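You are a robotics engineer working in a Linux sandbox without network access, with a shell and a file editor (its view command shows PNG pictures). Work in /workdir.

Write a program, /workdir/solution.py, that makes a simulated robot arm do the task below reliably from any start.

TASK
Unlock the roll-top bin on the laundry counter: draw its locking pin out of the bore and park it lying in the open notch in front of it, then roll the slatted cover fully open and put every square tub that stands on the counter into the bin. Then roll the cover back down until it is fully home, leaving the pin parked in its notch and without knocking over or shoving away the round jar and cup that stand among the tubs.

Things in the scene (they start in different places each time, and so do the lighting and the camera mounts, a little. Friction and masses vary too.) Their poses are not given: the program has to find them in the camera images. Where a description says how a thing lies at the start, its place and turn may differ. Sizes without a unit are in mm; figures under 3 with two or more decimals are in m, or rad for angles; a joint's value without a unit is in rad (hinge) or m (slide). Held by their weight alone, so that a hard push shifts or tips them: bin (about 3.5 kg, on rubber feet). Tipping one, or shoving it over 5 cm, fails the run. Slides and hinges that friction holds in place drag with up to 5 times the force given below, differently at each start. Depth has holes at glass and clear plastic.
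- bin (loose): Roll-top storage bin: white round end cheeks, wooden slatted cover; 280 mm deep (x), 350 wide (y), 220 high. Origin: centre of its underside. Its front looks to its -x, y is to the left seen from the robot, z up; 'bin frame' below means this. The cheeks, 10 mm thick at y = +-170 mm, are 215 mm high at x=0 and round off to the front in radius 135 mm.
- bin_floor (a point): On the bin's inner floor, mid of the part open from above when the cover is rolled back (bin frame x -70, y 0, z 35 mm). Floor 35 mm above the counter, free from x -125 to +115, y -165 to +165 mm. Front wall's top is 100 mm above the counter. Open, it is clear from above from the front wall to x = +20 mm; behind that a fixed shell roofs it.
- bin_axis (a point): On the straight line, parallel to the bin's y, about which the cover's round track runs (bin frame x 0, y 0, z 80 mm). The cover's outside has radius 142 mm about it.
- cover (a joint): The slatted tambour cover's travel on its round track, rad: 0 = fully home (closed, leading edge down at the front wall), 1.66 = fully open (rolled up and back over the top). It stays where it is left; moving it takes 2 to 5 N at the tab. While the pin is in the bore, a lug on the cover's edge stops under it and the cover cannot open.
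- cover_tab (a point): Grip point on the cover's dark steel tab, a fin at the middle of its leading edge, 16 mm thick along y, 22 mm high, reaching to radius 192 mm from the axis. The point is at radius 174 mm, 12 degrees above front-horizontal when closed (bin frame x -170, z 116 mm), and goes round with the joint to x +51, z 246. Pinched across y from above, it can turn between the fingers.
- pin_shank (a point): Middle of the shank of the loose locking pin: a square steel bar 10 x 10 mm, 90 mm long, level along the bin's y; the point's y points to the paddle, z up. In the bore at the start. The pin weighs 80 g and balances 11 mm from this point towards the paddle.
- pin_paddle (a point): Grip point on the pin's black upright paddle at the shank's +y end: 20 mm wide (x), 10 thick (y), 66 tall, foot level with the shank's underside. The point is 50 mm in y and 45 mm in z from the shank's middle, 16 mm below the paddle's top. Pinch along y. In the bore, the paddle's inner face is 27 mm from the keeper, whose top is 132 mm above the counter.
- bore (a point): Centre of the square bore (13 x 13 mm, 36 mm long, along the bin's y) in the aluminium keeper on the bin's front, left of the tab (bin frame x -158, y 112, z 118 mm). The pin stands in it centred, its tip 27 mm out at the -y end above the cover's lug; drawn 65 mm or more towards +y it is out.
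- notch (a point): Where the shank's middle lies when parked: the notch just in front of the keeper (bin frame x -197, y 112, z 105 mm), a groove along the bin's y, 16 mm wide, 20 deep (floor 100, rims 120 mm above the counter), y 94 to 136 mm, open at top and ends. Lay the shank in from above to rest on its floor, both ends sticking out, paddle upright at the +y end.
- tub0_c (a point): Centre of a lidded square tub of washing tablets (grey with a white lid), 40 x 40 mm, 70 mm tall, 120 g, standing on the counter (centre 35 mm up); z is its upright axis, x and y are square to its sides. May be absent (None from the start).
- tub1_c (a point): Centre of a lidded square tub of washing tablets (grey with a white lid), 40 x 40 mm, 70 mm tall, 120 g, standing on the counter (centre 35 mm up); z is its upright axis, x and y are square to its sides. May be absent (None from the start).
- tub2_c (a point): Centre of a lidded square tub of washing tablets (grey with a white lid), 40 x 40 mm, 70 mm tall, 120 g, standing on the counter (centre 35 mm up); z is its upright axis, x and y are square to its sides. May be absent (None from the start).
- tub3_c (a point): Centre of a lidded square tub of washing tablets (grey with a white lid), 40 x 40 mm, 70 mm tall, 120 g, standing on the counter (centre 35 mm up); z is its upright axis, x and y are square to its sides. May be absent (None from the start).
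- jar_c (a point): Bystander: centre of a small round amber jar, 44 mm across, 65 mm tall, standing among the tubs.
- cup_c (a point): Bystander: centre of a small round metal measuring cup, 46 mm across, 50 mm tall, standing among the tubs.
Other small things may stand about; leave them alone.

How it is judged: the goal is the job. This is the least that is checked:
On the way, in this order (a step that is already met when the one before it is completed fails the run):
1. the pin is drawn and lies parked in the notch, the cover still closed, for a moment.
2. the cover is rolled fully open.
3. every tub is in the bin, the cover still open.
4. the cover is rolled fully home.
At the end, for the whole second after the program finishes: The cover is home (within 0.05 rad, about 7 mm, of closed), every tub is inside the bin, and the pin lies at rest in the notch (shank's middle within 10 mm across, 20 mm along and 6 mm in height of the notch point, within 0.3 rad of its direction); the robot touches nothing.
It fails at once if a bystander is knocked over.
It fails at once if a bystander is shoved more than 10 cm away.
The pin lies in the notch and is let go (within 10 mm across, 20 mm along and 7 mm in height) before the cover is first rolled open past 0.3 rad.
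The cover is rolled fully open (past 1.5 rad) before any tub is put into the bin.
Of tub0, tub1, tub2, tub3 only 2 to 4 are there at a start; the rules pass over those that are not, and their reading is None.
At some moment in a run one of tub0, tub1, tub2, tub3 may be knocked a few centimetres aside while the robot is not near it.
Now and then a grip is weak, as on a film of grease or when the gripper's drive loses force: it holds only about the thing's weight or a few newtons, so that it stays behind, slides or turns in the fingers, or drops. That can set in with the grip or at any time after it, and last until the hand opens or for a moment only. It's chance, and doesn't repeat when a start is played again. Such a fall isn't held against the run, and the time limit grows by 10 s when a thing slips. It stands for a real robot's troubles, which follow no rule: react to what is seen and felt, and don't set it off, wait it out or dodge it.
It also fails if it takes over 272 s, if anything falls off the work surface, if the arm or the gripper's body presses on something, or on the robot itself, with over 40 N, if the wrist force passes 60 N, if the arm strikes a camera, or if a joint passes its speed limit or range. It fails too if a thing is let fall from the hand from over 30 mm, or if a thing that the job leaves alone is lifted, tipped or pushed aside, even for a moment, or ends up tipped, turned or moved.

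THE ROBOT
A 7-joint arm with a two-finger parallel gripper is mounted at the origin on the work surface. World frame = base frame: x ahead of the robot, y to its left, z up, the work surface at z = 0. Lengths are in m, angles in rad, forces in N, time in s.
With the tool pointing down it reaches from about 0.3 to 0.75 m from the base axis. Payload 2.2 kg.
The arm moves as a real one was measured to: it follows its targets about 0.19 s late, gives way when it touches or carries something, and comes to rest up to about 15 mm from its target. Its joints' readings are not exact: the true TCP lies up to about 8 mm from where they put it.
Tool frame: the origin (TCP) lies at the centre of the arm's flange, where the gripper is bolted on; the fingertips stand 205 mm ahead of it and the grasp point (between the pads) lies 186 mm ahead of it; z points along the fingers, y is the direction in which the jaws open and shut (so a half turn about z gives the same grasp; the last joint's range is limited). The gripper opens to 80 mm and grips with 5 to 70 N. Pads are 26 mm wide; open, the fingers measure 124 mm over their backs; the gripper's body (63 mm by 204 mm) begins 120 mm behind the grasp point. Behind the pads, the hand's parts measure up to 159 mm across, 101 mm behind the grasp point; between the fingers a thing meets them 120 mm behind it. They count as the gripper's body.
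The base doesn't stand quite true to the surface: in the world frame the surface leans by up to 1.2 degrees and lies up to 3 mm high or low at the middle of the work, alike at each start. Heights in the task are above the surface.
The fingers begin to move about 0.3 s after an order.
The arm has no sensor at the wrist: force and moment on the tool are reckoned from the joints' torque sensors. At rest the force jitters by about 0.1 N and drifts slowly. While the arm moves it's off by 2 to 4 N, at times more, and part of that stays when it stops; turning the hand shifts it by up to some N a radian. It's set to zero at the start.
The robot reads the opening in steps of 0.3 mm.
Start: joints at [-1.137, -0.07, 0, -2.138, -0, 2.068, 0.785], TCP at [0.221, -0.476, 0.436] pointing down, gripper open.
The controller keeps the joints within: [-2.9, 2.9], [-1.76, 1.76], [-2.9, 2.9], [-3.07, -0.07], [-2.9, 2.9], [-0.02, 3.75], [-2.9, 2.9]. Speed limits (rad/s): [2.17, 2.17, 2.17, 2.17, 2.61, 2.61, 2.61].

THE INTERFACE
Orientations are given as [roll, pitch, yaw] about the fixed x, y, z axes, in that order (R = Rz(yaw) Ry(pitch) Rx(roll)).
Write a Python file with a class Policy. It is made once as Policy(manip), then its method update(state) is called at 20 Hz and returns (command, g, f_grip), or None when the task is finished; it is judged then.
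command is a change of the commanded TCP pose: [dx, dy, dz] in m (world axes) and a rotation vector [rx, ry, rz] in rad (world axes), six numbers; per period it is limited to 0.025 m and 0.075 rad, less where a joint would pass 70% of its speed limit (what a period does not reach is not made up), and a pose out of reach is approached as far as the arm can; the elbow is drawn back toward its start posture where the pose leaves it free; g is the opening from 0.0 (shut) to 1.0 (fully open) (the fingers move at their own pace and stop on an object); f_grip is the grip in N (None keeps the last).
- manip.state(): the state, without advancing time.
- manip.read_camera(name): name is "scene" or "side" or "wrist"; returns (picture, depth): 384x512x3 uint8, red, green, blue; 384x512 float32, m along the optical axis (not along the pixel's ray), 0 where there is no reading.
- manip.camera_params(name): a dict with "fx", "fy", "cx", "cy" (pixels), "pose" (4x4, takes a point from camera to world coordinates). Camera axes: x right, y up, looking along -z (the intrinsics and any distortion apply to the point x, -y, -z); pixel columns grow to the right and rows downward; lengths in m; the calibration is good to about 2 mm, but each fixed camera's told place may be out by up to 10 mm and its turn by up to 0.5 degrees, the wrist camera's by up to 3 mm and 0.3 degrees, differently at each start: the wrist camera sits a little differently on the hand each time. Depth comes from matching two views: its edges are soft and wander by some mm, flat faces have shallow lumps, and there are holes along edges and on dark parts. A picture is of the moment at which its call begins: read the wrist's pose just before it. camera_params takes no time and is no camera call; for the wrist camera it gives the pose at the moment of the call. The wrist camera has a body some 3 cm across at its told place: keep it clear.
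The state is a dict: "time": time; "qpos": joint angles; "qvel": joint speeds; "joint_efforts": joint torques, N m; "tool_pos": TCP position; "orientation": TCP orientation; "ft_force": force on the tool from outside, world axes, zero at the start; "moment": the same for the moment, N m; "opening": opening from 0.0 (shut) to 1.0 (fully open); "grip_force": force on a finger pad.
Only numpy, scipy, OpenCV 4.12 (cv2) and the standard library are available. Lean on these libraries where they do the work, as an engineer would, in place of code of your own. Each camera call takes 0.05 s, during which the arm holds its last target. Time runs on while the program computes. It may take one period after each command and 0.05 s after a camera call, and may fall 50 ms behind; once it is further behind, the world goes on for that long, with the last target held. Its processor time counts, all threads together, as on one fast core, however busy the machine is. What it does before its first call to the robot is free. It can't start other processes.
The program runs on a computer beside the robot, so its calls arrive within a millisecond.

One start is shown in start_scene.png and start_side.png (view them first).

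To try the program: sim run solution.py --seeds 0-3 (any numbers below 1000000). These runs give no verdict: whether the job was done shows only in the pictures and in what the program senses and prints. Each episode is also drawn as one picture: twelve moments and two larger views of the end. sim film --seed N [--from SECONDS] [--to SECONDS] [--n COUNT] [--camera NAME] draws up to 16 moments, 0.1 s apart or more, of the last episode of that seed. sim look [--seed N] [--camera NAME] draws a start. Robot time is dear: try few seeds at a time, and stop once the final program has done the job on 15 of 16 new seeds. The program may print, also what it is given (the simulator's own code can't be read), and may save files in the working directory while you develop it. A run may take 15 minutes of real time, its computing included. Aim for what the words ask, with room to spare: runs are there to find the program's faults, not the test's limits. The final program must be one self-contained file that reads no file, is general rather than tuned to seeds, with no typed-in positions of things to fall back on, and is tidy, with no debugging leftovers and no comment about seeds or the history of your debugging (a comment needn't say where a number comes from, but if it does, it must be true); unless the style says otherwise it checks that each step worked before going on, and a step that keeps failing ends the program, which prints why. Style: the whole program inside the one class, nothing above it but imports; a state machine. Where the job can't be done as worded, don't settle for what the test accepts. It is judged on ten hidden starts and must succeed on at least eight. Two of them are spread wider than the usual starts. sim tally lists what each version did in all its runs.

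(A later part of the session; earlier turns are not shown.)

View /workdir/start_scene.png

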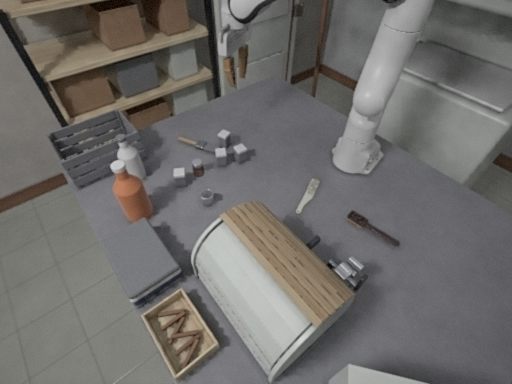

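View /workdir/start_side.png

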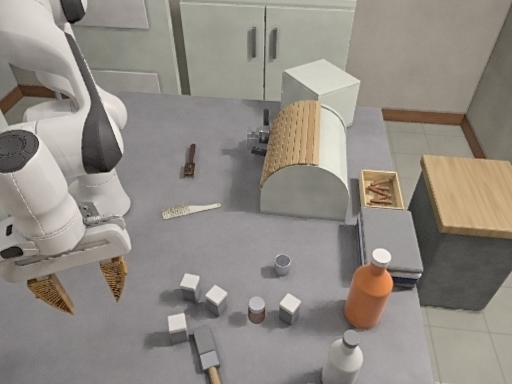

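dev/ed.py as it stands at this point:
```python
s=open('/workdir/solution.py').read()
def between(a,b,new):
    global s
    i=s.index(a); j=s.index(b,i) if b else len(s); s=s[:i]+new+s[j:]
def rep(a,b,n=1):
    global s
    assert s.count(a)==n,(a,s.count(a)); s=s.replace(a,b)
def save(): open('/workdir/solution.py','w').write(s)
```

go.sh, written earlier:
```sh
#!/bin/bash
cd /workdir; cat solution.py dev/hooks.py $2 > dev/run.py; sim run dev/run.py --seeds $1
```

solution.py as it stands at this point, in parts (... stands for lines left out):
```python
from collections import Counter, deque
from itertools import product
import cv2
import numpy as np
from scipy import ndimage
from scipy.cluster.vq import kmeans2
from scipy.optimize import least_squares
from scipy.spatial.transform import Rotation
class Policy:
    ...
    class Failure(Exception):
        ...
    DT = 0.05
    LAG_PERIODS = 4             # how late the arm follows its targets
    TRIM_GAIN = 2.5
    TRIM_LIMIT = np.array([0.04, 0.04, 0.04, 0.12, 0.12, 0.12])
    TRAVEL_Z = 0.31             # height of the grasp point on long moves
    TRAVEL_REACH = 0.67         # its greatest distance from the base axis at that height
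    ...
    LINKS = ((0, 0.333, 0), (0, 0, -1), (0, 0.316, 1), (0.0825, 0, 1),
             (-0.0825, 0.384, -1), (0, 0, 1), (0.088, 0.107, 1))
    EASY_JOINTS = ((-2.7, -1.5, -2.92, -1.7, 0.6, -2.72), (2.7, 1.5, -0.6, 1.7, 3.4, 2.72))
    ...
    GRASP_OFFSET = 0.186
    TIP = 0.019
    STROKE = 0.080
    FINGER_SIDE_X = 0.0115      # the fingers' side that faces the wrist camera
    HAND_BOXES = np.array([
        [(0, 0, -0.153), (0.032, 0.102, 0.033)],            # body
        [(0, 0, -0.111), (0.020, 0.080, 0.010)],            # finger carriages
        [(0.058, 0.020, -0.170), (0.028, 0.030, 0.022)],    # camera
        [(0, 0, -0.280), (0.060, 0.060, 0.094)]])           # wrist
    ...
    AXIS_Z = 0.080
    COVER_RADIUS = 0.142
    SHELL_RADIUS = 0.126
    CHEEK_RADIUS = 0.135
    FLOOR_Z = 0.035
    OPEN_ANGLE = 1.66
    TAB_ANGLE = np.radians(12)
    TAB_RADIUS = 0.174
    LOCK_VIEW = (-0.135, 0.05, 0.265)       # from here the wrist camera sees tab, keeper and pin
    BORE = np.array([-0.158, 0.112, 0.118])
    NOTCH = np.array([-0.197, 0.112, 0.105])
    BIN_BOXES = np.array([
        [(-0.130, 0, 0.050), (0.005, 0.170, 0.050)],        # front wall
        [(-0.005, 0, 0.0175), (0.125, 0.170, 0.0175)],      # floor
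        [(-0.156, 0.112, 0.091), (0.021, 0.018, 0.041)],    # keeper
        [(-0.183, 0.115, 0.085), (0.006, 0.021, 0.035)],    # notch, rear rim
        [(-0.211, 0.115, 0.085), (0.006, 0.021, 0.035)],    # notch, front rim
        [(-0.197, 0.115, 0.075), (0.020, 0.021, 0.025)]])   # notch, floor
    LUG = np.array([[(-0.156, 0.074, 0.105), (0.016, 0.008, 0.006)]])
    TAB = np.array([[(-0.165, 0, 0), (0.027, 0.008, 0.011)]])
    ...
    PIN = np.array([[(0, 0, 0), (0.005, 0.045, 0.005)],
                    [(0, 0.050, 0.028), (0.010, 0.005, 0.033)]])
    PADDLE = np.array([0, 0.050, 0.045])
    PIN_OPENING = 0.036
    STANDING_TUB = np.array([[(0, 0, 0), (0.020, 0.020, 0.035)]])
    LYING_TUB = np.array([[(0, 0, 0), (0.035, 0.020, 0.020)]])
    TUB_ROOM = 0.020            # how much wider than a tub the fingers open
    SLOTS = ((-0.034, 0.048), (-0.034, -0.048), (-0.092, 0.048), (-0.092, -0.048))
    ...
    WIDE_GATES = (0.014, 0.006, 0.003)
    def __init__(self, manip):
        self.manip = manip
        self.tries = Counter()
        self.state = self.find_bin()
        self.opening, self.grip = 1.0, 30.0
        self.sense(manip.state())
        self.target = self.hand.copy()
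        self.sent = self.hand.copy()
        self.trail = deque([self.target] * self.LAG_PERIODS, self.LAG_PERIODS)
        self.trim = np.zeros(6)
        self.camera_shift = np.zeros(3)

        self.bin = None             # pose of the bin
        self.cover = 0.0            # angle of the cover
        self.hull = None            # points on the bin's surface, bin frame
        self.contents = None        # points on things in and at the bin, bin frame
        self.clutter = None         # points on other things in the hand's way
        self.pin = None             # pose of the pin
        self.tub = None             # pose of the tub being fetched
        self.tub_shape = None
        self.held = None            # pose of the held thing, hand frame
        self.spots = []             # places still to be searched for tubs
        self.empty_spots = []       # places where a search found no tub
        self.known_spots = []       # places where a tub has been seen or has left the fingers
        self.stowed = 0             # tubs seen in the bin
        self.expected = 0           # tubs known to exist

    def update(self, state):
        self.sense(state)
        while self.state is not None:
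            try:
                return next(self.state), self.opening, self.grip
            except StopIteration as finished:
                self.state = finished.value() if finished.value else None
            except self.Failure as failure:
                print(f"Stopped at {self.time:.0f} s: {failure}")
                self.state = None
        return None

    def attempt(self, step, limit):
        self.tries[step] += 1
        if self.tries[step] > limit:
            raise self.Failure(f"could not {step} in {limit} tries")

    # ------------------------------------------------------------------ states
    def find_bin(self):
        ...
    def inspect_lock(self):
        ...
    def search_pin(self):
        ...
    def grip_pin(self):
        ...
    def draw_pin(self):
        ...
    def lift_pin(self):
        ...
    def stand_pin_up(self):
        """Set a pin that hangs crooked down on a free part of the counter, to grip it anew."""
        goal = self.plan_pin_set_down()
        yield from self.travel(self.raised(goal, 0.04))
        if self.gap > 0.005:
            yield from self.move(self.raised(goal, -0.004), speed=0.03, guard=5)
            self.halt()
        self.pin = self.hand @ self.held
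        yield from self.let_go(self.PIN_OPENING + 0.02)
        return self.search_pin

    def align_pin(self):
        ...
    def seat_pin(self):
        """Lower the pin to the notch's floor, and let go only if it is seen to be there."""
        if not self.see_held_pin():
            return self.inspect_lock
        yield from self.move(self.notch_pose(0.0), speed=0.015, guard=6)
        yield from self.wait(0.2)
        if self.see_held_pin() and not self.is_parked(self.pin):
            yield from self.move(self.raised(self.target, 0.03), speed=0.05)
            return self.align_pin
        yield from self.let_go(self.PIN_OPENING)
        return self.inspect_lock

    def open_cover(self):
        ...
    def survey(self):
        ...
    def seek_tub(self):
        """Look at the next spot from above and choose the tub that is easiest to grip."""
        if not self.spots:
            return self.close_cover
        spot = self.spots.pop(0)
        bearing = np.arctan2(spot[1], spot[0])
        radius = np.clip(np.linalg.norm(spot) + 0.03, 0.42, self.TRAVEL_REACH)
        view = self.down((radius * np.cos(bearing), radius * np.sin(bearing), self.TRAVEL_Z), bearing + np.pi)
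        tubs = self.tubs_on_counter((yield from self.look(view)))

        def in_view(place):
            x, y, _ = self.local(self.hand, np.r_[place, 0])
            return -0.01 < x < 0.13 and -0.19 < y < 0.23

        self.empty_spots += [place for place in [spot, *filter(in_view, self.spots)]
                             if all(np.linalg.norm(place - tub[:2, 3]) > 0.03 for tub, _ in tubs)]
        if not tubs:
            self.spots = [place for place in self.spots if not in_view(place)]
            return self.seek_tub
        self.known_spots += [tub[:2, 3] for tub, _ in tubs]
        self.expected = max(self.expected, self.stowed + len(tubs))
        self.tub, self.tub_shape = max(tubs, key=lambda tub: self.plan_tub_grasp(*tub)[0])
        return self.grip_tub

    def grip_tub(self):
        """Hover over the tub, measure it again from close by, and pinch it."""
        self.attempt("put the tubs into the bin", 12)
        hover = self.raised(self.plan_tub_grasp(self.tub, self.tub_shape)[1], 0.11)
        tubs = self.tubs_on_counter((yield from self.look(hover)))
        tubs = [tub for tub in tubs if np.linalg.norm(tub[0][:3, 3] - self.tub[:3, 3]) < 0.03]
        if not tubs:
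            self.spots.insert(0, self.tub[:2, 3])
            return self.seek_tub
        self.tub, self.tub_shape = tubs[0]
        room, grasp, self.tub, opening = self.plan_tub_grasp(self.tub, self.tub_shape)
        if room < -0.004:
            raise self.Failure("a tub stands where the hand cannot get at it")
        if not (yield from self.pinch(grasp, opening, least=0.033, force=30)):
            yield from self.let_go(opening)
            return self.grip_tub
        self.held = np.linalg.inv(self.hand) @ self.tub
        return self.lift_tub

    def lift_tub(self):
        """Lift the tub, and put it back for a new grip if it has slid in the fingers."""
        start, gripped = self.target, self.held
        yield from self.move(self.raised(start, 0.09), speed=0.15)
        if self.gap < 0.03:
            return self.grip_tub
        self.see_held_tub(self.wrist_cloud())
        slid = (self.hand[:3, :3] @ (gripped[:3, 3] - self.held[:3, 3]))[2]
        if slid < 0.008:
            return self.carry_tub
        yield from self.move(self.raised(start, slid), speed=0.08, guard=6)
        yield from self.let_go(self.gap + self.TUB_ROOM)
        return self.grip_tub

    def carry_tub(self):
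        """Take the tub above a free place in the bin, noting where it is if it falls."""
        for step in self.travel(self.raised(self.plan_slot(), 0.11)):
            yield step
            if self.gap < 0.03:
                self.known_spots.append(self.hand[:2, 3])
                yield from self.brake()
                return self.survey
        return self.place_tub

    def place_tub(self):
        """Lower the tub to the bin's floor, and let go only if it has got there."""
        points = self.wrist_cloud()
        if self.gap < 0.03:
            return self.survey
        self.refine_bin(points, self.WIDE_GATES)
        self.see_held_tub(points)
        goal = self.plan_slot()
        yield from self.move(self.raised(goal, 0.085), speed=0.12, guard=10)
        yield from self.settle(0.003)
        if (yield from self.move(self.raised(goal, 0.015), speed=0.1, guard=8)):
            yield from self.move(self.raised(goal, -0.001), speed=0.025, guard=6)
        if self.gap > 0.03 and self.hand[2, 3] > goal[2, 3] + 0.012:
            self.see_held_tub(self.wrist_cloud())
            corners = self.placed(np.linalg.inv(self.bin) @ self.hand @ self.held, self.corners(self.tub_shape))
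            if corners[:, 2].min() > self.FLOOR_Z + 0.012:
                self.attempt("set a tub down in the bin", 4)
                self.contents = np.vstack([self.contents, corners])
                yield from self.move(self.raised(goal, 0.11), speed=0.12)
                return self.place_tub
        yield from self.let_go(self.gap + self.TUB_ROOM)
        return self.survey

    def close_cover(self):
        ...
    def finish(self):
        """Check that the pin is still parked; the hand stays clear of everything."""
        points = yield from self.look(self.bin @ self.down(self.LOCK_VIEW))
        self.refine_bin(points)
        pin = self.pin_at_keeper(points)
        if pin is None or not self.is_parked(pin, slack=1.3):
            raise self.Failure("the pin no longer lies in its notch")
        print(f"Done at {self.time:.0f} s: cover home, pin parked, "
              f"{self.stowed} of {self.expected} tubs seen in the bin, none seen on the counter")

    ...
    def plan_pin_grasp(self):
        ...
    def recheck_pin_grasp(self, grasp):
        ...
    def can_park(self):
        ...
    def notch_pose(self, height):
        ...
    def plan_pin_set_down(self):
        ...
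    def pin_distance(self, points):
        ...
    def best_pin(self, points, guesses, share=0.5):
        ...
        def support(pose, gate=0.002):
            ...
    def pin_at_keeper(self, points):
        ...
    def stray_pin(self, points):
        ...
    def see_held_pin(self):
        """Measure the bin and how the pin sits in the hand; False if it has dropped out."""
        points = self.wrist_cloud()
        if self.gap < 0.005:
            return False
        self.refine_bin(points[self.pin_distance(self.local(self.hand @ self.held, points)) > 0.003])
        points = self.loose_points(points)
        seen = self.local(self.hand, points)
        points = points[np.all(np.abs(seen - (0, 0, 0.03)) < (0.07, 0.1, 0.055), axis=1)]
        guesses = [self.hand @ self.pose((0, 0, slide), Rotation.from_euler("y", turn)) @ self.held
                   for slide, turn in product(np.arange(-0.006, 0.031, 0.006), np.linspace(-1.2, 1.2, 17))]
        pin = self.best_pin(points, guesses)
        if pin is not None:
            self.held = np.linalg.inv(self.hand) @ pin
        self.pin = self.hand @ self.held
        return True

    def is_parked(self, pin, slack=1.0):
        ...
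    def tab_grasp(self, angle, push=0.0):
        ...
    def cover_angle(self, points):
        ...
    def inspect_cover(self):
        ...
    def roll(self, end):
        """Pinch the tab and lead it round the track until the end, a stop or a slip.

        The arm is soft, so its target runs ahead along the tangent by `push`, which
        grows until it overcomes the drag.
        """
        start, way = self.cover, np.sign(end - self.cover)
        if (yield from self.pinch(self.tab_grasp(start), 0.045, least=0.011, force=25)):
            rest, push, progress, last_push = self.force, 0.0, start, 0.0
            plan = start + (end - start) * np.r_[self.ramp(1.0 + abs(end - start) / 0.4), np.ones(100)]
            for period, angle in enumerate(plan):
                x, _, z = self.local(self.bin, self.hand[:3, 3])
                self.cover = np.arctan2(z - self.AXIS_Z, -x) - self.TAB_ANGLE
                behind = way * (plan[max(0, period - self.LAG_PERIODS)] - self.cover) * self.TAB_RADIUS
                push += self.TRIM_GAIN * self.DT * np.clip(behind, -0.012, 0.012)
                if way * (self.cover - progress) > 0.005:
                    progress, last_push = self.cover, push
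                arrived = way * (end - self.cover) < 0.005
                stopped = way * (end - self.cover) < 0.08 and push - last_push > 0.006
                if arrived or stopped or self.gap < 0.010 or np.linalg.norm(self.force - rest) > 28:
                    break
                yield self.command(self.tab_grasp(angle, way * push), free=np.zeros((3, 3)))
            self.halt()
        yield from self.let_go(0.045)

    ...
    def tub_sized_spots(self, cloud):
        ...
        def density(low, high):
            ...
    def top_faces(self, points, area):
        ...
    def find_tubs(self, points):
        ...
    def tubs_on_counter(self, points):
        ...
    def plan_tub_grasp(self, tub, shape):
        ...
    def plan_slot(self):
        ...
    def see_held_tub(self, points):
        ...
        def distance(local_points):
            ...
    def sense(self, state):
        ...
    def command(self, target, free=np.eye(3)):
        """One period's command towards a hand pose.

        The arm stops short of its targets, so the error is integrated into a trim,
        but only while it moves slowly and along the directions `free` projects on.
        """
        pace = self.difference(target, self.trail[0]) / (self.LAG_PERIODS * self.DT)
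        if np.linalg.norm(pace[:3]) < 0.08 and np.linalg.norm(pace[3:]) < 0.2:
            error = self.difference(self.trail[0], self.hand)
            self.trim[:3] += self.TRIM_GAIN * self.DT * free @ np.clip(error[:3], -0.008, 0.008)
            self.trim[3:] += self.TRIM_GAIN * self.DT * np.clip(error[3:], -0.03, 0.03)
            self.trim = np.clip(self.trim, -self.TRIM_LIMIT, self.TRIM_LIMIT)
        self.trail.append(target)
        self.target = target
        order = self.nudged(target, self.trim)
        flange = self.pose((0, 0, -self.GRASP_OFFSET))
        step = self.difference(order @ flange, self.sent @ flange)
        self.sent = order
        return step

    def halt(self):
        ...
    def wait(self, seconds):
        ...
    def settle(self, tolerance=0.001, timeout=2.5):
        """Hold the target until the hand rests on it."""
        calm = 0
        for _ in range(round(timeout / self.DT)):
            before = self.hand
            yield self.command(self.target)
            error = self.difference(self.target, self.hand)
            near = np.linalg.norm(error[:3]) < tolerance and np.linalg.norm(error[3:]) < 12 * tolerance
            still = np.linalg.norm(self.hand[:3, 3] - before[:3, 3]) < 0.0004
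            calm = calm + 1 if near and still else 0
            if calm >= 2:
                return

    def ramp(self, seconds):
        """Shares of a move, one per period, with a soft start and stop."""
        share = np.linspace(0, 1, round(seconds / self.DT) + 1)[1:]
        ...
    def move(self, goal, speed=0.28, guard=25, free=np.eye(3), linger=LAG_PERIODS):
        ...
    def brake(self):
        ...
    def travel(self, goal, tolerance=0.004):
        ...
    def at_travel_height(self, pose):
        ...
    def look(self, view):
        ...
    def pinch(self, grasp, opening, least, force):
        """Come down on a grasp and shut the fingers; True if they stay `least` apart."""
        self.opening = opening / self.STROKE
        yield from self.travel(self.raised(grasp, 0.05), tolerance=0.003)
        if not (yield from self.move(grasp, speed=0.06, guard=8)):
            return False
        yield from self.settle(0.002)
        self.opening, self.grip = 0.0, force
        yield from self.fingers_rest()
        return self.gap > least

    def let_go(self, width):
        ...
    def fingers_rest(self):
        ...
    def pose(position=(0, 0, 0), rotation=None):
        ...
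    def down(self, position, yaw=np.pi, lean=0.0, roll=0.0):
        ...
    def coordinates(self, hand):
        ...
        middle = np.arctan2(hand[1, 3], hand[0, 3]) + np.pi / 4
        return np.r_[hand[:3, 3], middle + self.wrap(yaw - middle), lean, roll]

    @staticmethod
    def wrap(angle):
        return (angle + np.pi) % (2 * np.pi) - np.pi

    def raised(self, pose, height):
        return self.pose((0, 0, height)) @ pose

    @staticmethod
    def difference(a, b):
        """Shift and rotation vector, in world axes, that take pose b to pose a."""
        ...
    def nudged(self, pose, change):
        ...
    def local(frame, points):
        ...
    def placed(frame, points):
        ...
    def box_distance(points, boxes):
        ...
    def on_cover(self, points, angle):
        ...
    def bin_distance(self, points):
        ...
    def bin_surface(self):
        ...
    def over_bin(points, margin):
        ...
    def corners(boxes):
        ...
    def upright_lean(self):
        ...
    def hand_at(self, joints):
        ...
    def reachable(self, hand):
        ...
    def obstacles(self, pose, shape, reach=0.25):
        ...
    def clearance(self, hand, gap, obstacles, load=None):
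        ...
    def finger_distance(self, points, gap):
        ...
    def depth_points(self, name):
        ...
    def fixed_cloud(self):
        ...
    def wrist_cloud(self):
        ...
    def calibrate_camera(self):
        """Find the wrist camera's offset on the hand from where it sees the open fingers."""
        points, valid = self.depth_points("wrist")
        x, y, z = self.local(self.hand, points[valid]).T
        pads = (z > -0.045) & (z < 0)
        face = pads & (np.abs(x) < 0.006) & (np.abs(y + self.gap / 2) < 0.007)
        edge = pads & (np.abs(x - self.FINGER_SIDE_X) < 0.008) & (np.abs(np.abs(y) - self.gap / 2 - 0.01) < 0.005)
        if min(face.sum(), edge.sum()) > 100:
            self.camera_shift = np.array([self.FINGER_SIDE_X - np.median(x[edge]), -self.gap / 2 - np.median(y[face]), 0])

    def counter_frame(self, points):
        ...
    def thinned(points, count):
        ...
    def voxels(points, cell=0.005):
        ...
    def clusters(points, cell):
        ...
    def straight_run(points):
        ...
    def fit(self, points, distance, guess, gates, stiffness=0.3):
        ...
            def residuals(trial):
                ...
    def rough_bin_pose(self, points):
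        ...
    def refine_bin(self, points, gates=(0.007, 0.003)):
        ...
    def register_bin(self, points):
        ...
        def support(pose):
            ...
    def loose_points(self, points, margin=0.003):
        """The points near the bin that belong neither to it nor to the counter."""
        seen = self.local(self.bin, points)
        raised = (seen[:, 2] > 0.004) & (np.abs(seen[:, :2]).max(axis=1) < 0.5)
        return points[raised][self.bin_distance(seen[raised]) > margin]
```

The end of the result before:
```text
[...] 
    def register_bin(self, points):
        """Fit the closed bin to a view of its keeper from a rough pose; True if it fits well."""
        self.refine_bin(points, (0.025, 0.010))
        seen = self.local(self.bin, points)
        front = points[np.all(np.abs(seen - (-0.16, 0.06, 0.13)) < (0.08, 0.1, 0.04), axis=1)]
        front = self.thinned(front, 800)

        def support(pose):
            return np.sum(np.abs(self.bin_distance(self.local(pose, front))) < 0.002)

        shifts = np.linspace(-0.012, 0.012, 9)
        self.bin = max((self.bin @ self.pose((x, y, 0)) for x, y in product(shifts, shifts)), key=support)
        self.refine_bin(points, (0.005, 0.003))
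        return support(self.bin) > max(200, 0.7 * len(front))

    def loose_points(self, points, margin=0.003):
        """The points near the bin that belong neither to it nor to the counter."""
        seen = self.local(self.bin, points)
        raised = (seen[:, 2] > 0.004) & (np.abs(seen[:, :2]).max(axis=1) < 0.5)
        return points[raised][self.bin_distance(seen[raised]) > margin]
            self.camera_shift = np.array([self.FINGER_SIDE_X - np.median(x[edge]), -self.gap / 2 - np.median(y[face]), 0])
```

```bash
cd /workdir/dev; python3 - <<'E'
from ed import *
rep("        self.sent = self.hand.copy()\n","        self.sent = self.flange(self.hand)\n")
between("        self.trail.append(target)\n","    def halt",'''        stride = self.difference(self.flange(target), self.flange(self.target))
        self.trail.append(target)
        self.target = target

        # Jumps are spread over several periods: the controller drops what exceeds its limits.
        step = self.difference(self.flange(self.nudged(target, self.trim)), self.sent)
        step /= max(1, np.linalg.norm(step[:3]) / (np.linalg.norm(stride[:3]) + 0.008),
                    np.linalg.norm(step[3:]) / (np.linalg.norm(stride[3:]) + 0.02))
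        self.sent = self.nudged(self.sent, step)
        return step

''')
rep("""            if calm >= 2:
                return
""","""            if calm >= 2:
                # A large trim that holds the hand on target only makes up for dropped commands.
                self.trim = np.clip(self.trim, -self.TRIM_LIMIT / 2, self.TRIM_LIMIT / 2)
                self.sent = self.flange(self.nudged(self.target, self.trim))
                return
""")
rep("    def raised(self","""    def flange(self, hand):
        return hand @ self.pose((0, 0, -self.GRASP_OFFSET))

    def raised(self""")
rep("""            self.camera_shift = np.array([self.FINGER_SIDE_X - np.median(x[edge]), -self.gap / 2 - np.median(y[face]), 0])""",
"""            self.camera_shift[:2] = self.FINGER_SIDE_X - np.median(x[edge]), -self.gap / 2 - np.median(y[face])""")
rep("""        raised = (seen[:, 2] > 0.004) & (np.abs(seen[:, :2]).max(axis=1) < 0.5)
        return points[raised][self.bin_distance(seen[raised]) > margin]""","""        near = (seen[:, 2] > 0.004) & (np.abs(seen[:, :2]).max(axis=1) < 0.5)
        return points[near][self.bin_distance(seen[near]) > margin]""")
rep("""                print(f"Stopped at {self.time:.0f} s: {failure}")
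""","""                self.report(f"stopped: {failure}")
""")
rep("    def attempt(self","""    def report(self, message):
        print(f"{self.time:5.1f} s  {message}")

    def attempt(self""")
rep("""        print(f"Done at {self.time:.0f} s: cover home, pin parked, "
              f"{self.stowed}""","""        self.report(f"done: cover home, pin parked, "
                    f"{self.stowed}""")
rep("""        if self.gap < 0.005:
            return False
""","""        if self.gap < 0.005:
            self.report("the pin has slipped from the fingers")
            return False
""")
rep("""        if self.see_held_pin() and not self.is_parked(self.pin):
""","""        if self.see_held_pin() and not self.is_parked(self.pin):
            self.report("the pin did not go into the notch")
""")
rep("""        goal = self.plan_pin_set_down()
""","""        self.report("the pin hangs crooked; setting it down for a new grip")
        goal = self.plan_pin_set_down()
""")
rep("""        if not tubs:
            self.spots.insert(0""","""        if not tubs:
            self.report("the tub has moved")
            self.spots.insert(0""")
rep("""        if self.gap < 0.03:
            return self.grip_tub
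""","""        if self.gap < 0.03:
            self.report("the tub slipped from the fingers as it was lifted")
            return self.grip_tub
""")
rep("""        yield from self.move(self.raised(start, slid)""","""        self.report("the tub has slid in the fingers")
        yield from self.move(self.raised(start, slid)""")
rep("""                self.known_spots.append(""","""                self.report("the tub fell on the way")
                self.known_spots.append(""")
rep("""        if self.gap < 0.03:
            return self.survey
""","""        if self.gap < 0.03:
            self.report("the tub fell into the bin")
            return self.survey
""")
rep("""                self.attempt("set a tub down""","""                self.report("the tub met something above the bin's floor")
                self.attempt("set a tub down""")
rep("""            self.halt()
        yield from self.let_go(0.045)""","""            if not (arrived or stopped):
                self.report("the tab slipped from the fingers" if self.gap < 0.010 else "the cover is stuck")
            self.halt()
        yield from self.let_go(0.045)""")
rep("""        if not (yield from self.move(grasp, speed=0.06, guard=8)):
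""","""        if not (yield from self.move(grasp, speed=0.06, guard=8)):
            self.report("the fingers met something on the way to a grip")
""")
save()
E
cat > inj_t.py <<'E'


_B2 = Policy
class Policy(_B2):
    n=0
    def roll(s,end):
        s.n+=1; t0=None; start=s.cover
        for step in super().roll(end):
            if s.n in (1,3) and abs(s.cover-start)>0.6 and (t0 is None or s.time<t0+0.45):
                if t0 is None: t0=s.time; print('SLIP',s.time)
                s.opening=0.3 if s.time<t0+0.35 else 0.0
            yield step
    def survey(s):
        yield from s.wait(0.05); return s.close_cover
E
./go.sh 32 dev/inj_t.py t; cd ..; awk 'length>120' solution.py; sed -n '/def tubs_on_counter/,/# -* geometry/p' solution.py
```

```text
seed 32: ran (83.93 s, 3.63 s of it while the program computed)
  peaks (forces smoothed over 0.04 s; joint_speed as a share of its limit): {'wrist_N': 15.57, 'joint_speed': 0.29}
  printed:
    0.0 -> find_bin
    0.1 -> inspect_lock
       bin d [ 10.8  -9.4   5.2 -13.3 -20.  -28.5]
       6.4 pin 864 [-157.8  111.9  118.    -2.6   19.8    2. ]
    6.4 -> grip_pin
       13.8 pinch True gap 7.8 lean -0.00
       13.8 pin 782 [-158.7  109.4  118.3  -11.9   53.4    3.6]
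    13.8 -> draw_pin
       16.3 pin 1661 [-156.5  196.1  121.1  -10.8   39.1    8.3]
       17.3 pin 1611 [-154.8  197.   152.8   -7.2   41.1   11.9]
    17.3 -> align_pin
       20.6 pin 1548 [-197.5  112.5  153.2    6.6   11.2    0.8]
       22.0 pin 1585 [-197.4  108.8  143.6   -5.2   23.1   -3.5]
       23.3 pin 1618 [-196.7  107.4  133.6    0.9    1.3    5.3]
       24.6 pin 1684 [-195.9  108.4  127.6   -1.9   20.8    3.4]
    24.6 -> seat_pin
       27.0 pin 1622 [-196.6  110.8  105.1    2.    41.7    6.2]
    29.1 -> inspect_lock
       31.6 pin 1244 [-197.   110.5  104.9   -1.    43.2  -15. ]
    31.6 -> open_cover
       34.3 cover -0.000
       39.5 pinch True gap 14.0 lean 0.06
    SLIP 41.75
     42.6 s  the tab slipped from the fingers
       42.6 halt [-2.6  2.1 -0.5] gap 8.3
       45.5 cover 0.740
       50.9 pinch True gap 14.3 lean 0.06
       54.1 halt [-7.9  3.9  2.2] gap 14.0
       56.7 cover 1.665
    56.7 -> survey
    57.0 -> close_cover
       57.4 cover 1.670
       62.3 pinch True gap 14.3 lean 0.07
    SLIP 64.575
     65.4 s  the tab slipped from the fingers
       65.4 halt [-1.2  2.1  0.6] gap 8.3
       68.2 cover 0.860
       74.4 pinch True gap 14.3 lean 0.06
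       77.4 halt [-7.9  2.  16.4] gap 14.0
       80.1 cover -0.000
    80.1 -> finish
       82.4 pin 1262 [-196.7  109.6  104.9   -6.1  -35.7   16.3]
     82.4 s  done: cover home, pin parked, 0 of 0 tubs seen in the bin, none seen on the counter
    82.4 -> None
    dump 1799220981_25114
seed 32 drawn, picture: /workdir/pics/film_45_32.png
1 run
    def tubs_on_counter(self, points):
        """The tubs in a wrist view; all that it shows beside the bin is kept as clutter."""
        counter = self.counter_frame(points)
        points = points[~self.over_bin(self.local(self.bin, points), 0.005)]
        seen = self.local(counter, points)
        hidden = self.clutter[self.clutter[:, 2] > 0.085]
        self.clutter = np.vstack([hidden, points[seen[:, 2] > 0.006]])
        return [(counter @ pose, shape) for pose, shape in self.find_tubs(seen)]

    def plan_tub_grasp(self, tub, shape):
        """The best pinch of a tub: its clearance, the hand's pose, the tub's pose with x
        along the hand's, and the opening. Where a straight pinch has no room, the hand
        leans, grips higher or comes askew."""
        obstacles = self.obstacles(tub, shape)
        length, width, height = 2 * shape[0, 1]
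        options = []
        for turn, skew, lean, depth in product(np.arange(0, 6, np.pi / 2 if length == width else np.pi),
                                               (0, -0.25, 0.25, -0.5, 0.5), (0, 0.2, 0.4, 0.6), (0.018, 0.008)):
            turned = tub @ self.pose(rotation=Rotation.from_euler("z", turn))
            grasp = turned @ self.down((0, 0, max(height - depth, 0.028) - height / 2), skew, lean)
            opening = min(width * np.cos(skew) + length * abs(np.sin(skew)) + self.TUB_ROOM, self.STROKE)
            yaw = self.coordinates(grasp)[3]
            swing = abs(yaw - self.coordinates(self.hand)[3]) + abs(yaw - np.pi)
            cost = 0.03 * abs(skew) + 0.012 * lean - 0.2 * depth + 0.0006 * swing
            options.append((cost, grasp, turned, opening))
        best, best_score, ample = None, -np.inf, 0.018
        for cost, grasp, turned, opening in sorted(options, key=lambda option: option[0]):
            if ample - cost > best_score and self.reachable(grasp):
                room = min(self.clearance(grasp, opening, obstacles), ample)
                if room - cost > best_score:
                    best, best_score = (room, grasp, turned, opening), room - cost
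        if best is None:
            raise self.Failure("a tub is out of reach")
        return best

    def plan_slot(self):
        """Hand pose that sets the held tub on a free part of the bin's floor.

        Where the hand cannot stand square to the bin with the tub upright, it turns into
        the arm's plane, or sets the tub on an edge from which it rocks upright.
        """
        obstacles = self.placed(self.bin, np.vstack([self.hull, self.voxels(self.contents)]))
        base = self.local(self.bin, np.zeros(3))
        upright = np.clip(self.upright_lean(), -0.1, 0.6)
        postures = [(np.pi, upright), (np.arctan2(base[1], base[0]), upright)]
        if upright > 0.15:
            postures.append((np.pi, max(upright - 0.25, 0)))
        places = [*self.SLOTS, *product(np.linspace(-0.03, -0.096, 7), np.linspace(-0.08, 0.08, 11))]
        best, best_room = None, -np.inf
        for (x, y), posture in product(places, postures):
            goal = self.bin @ self.down((0, 0, 0), *posture)
            seat = self.placed(self.bin, np.array([x, y, self.FLOOR_Z]))
            corners = self.placed(goal @ self.held, self.corners(self.tub_shape))
            goal[:3, 3] += seat - np.r_[corners[:, :2].mean(axis=0), corners[:, 2].min()]
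            room = self.clearance(goal, self.gap + self.TUB_ROOM, obstacles, self.tub_shape)
            if room > best_room and self.reachable(goal):
                best, best_room = goal, room
            if best_room > 0.006:
                break
        if best is None:
            raise self.Failure("the bin's floor is out of reach")
        return best

    def see_held_tub(self, points):
        """Measure how the tub sits in the hand."""
        seen = self.local(self.hand, points)
        seen = self.thinned(seen[np.all(np.abs(seen - (0, 0, 0.02)) < (0.06, self.gap / 2, 0.06), axis=1)], 400)
        if len(seen) < 100:
            return

        def distance(local_points):
            return self.box_distance(local_points, self.tub_shape)

        guesses = [self.pose((0, 0, slide), Rotation.from_euler("yz", turns)) @ self.held
                   for slide, *turns in product(np.arange(0, 0.036, 0.005), np.linspace(-0.6, 0.6, 7), (0, -0.3, 0.3))]
        guess = min(guesses, key=lambda pose: np.minimum(np.abs(distance(self.local(pose, seen))), 0.008).sum())
        self.held = self.fit(seen, distance, guess, (0.010, 0.004), stiffness=1.0)

    # ------------------------------------------------------------------ motion

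    def sense(self, state):
        self.time = state["time"]
        self.force = np.array(state["ft_force"])
        self.gap = state["opening"] * self.STROKE
        tool = self.pose(state["tool_pos"], Rotation.from_euler("xyz", state["orientation"]))
        self.hand = tool @ self.pose((0, 0, self.GRASP_OFFSET))

    def command(self, target, free=np.eye(3)):
        """One period's command towards a hand pose.

        The arm stops short of its targets, so the error is integrated into a trim,
        but only while it moves slowly and along the directions `free` projects on.
        """
        pace = self.difference(target, self.trail[0]) / (self.LAG_PERIODS * self.DT)
        if np.linalg.norm(pace[:3]) < 0.08 and np.linalg.norm(pace[3:]) < 0.2:
            error = self.difference(self.trail[0], self.hand)
            self.trim[:3] += self.TRIM_GAIN * self.DT * free @ np.clip(error[:3], -0.008, 0.008)
            self.trim[3:] += self.TRIM_GAIN * self.DT * np.clip(error[3:], -0.03, 0.03)
            self.trim = np.clip(self.trim, -self.TRIM_LIMIT, self.TRIM_LIMIT)
        stride = self.difference(self.flange(target), self.flange(self.target))
        self.trail.append(target)
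        self.target = target

        # Jumps are spread over several periods: the controller drops what exceeds its limits.
        step = self.difference(self.flange(self.nudged(target, self.trim)), self.sent)
        step /= max(1, np.linalg.norm(step[:3]) / (np.linalg.norm(stride[:3]) + 0.008),
                    np.linalg.norm(step[3:]) / (np.linalg.norm(stride[3:]) + 0.02))
        self.sent = self.nudged(self.sent, step)
        return step

    def halt(self):
        """Make the pose the hand has reached its target."""
        self.target = self.hand.copy()
        self.trail.extend([self.target] * self.LAG_PERIODS)

    def wait(self, seconds):
        for _ in range(round(seconds / self.DT)):
            yield self.command(self.target, free=np.zeros((3, 3)))

    def settle(self, tolerance=0.001, timeout=2.5):
        """Hold the target until the hand rests on it."""
        calm = 0
        for _ in range(round(timeout / self.DT)):
            before = self.hand
            yield self.command(self.target)
            error = self.difference(self.target, self.hand)
            near = np.linalg.norm(error[:3]) < tolerance and np.linalg.norm(error[3:]) < 12 * tolerance
            still = np.linalg.norm(self.hand[:3, 3] - before[:3, 3]) < 0.0004
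            calm = calm + 1 if near and still else 0
            if calm >= 2:
                # A large trim that holds the hand on target only makes up for dropped commands.
                self.trim = np.clip(self.trim, -self.TRIM_LIMIT / 2, self.TRIM_LIMIT / 2)
                self.sent = self.flange(self.nudged(self.target, self.trim))
                return

    def ramp(self, seconds):
        """Shares of a move, one per period, with a soft start and stop."""
        share = np.linspace(0, 1, round(seconds / self.DT) + 1)[1:]
        return share * share * (3 - 2 * share)

    def move(self, goal, speed=0.28, guard=25, free=np.eye(3), linger=LAG_PERIODS):
        """Straight move; stops and returns False if the force changes by `guard`."""
        start = self.coordinates(self.target)
        change = self.coordinates(goal) - start
        seconds = 0.25 + max(np.linalg.norm(change[:3]) / speed, np.linalg.norm(change[3:]) / 0.95)
        rest = self.force
        for share in np.r_[self.ramp(seconds), np.ones(linger)]:
            at = start + share * change
            yield self.command(self.down(at[:3], *at[3:]), free)
            if np.linalg.norm(self.force - rest) > guard:
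                self.halt()
                return False
        return True

    def brake(self):
        """Come softly to rest from a move that is broken off."""
        pace = self.difference(self.trail[-1], self.trail[-2])
        for share in (0.8, 0.6, 0.4, 0.2, 0.0):
            yield self.command(self.nudged(self.target, share * pace))

    def travel(self, goal, tolerance=0.004):
        """Go to a pose; if it is not close by, then by way of the travel height."""
        legs = [goal]
        change = self.difference(goal, self.target)
        if np.linalg.norm(change[:2]) > 0.03 or np.linalg.norm(change[3:]) > 0.4:
            legs = [self.at_travel_height(self.target), self.at_travel_height(goal), goal]
        for leg in legs:
            if np.linalg.norm(self.difference(leg, self.target)) > 0.001:
                if not (yield from self.move(leg, linger=0)):
                    raise self.Failure("the arm ran into something on its way")
        yield from self.settle(tolerance)
        if np.linalg.norm(self.hand[:3, 3] - goal[:3, 3]) > 0.02:
            raise self.Failure("the arm cannot get to where it was sent")

    def at_travel_height(self, pose):
        if pose[2, 3] >= self.TRAVEL_Z:
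            return pose
        pose = pose.copy()
        pose[:2, 3] *= min(1, self.TRAVEL_REACH / np.linalg.norm(pose[:2, 3]))
        pose[2, 3] = self.TRAVEL_Z
        return pose

    def look(self, view):
        """Take the open hand to a pose and return what the wrist camera sees."""
        self.opening = 1.0
        yield from self.travel(view, tolerance=0.012)
        return self.wrist_cloud()

    def pinch(self, grasp, opening, least, force):
        """Come down on a grasp and shut the fingers; True if they stay `least` apart."""
        self.opening = opening / self.STROKE
        yield from self.travel(self.raised(grasp, 0.05), tolerance=0.003)
        if not (yield from self.move(grasp, speed=0.06, guard=8)):
            self.report("the fingers met something on the way to a grip")
            return False
        yield from self.settle(0.002)
        self.opening, self.grip = 0.0, force
        yield from self.fingers_rest()
        return self.gap > least

    def let_go(self, width):
        """Open the fingers to a width and lift the hand clear."""
        self.opening = min(width / self.STROKE, 1.0)
        yield from self.fingers_rest()
        yield from self.move(self.raised(self.target, 0.06), speed=0.12)

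    def fingers_rest(self):
        yield from self.wait(0.45)
        for _ in range(15):
            before = self.gap
            yield from self.wait(0.1)
            if abs(self.gap - before) < 0.0005:
                return

    # ---------------------------------------------------------------- geometry
```

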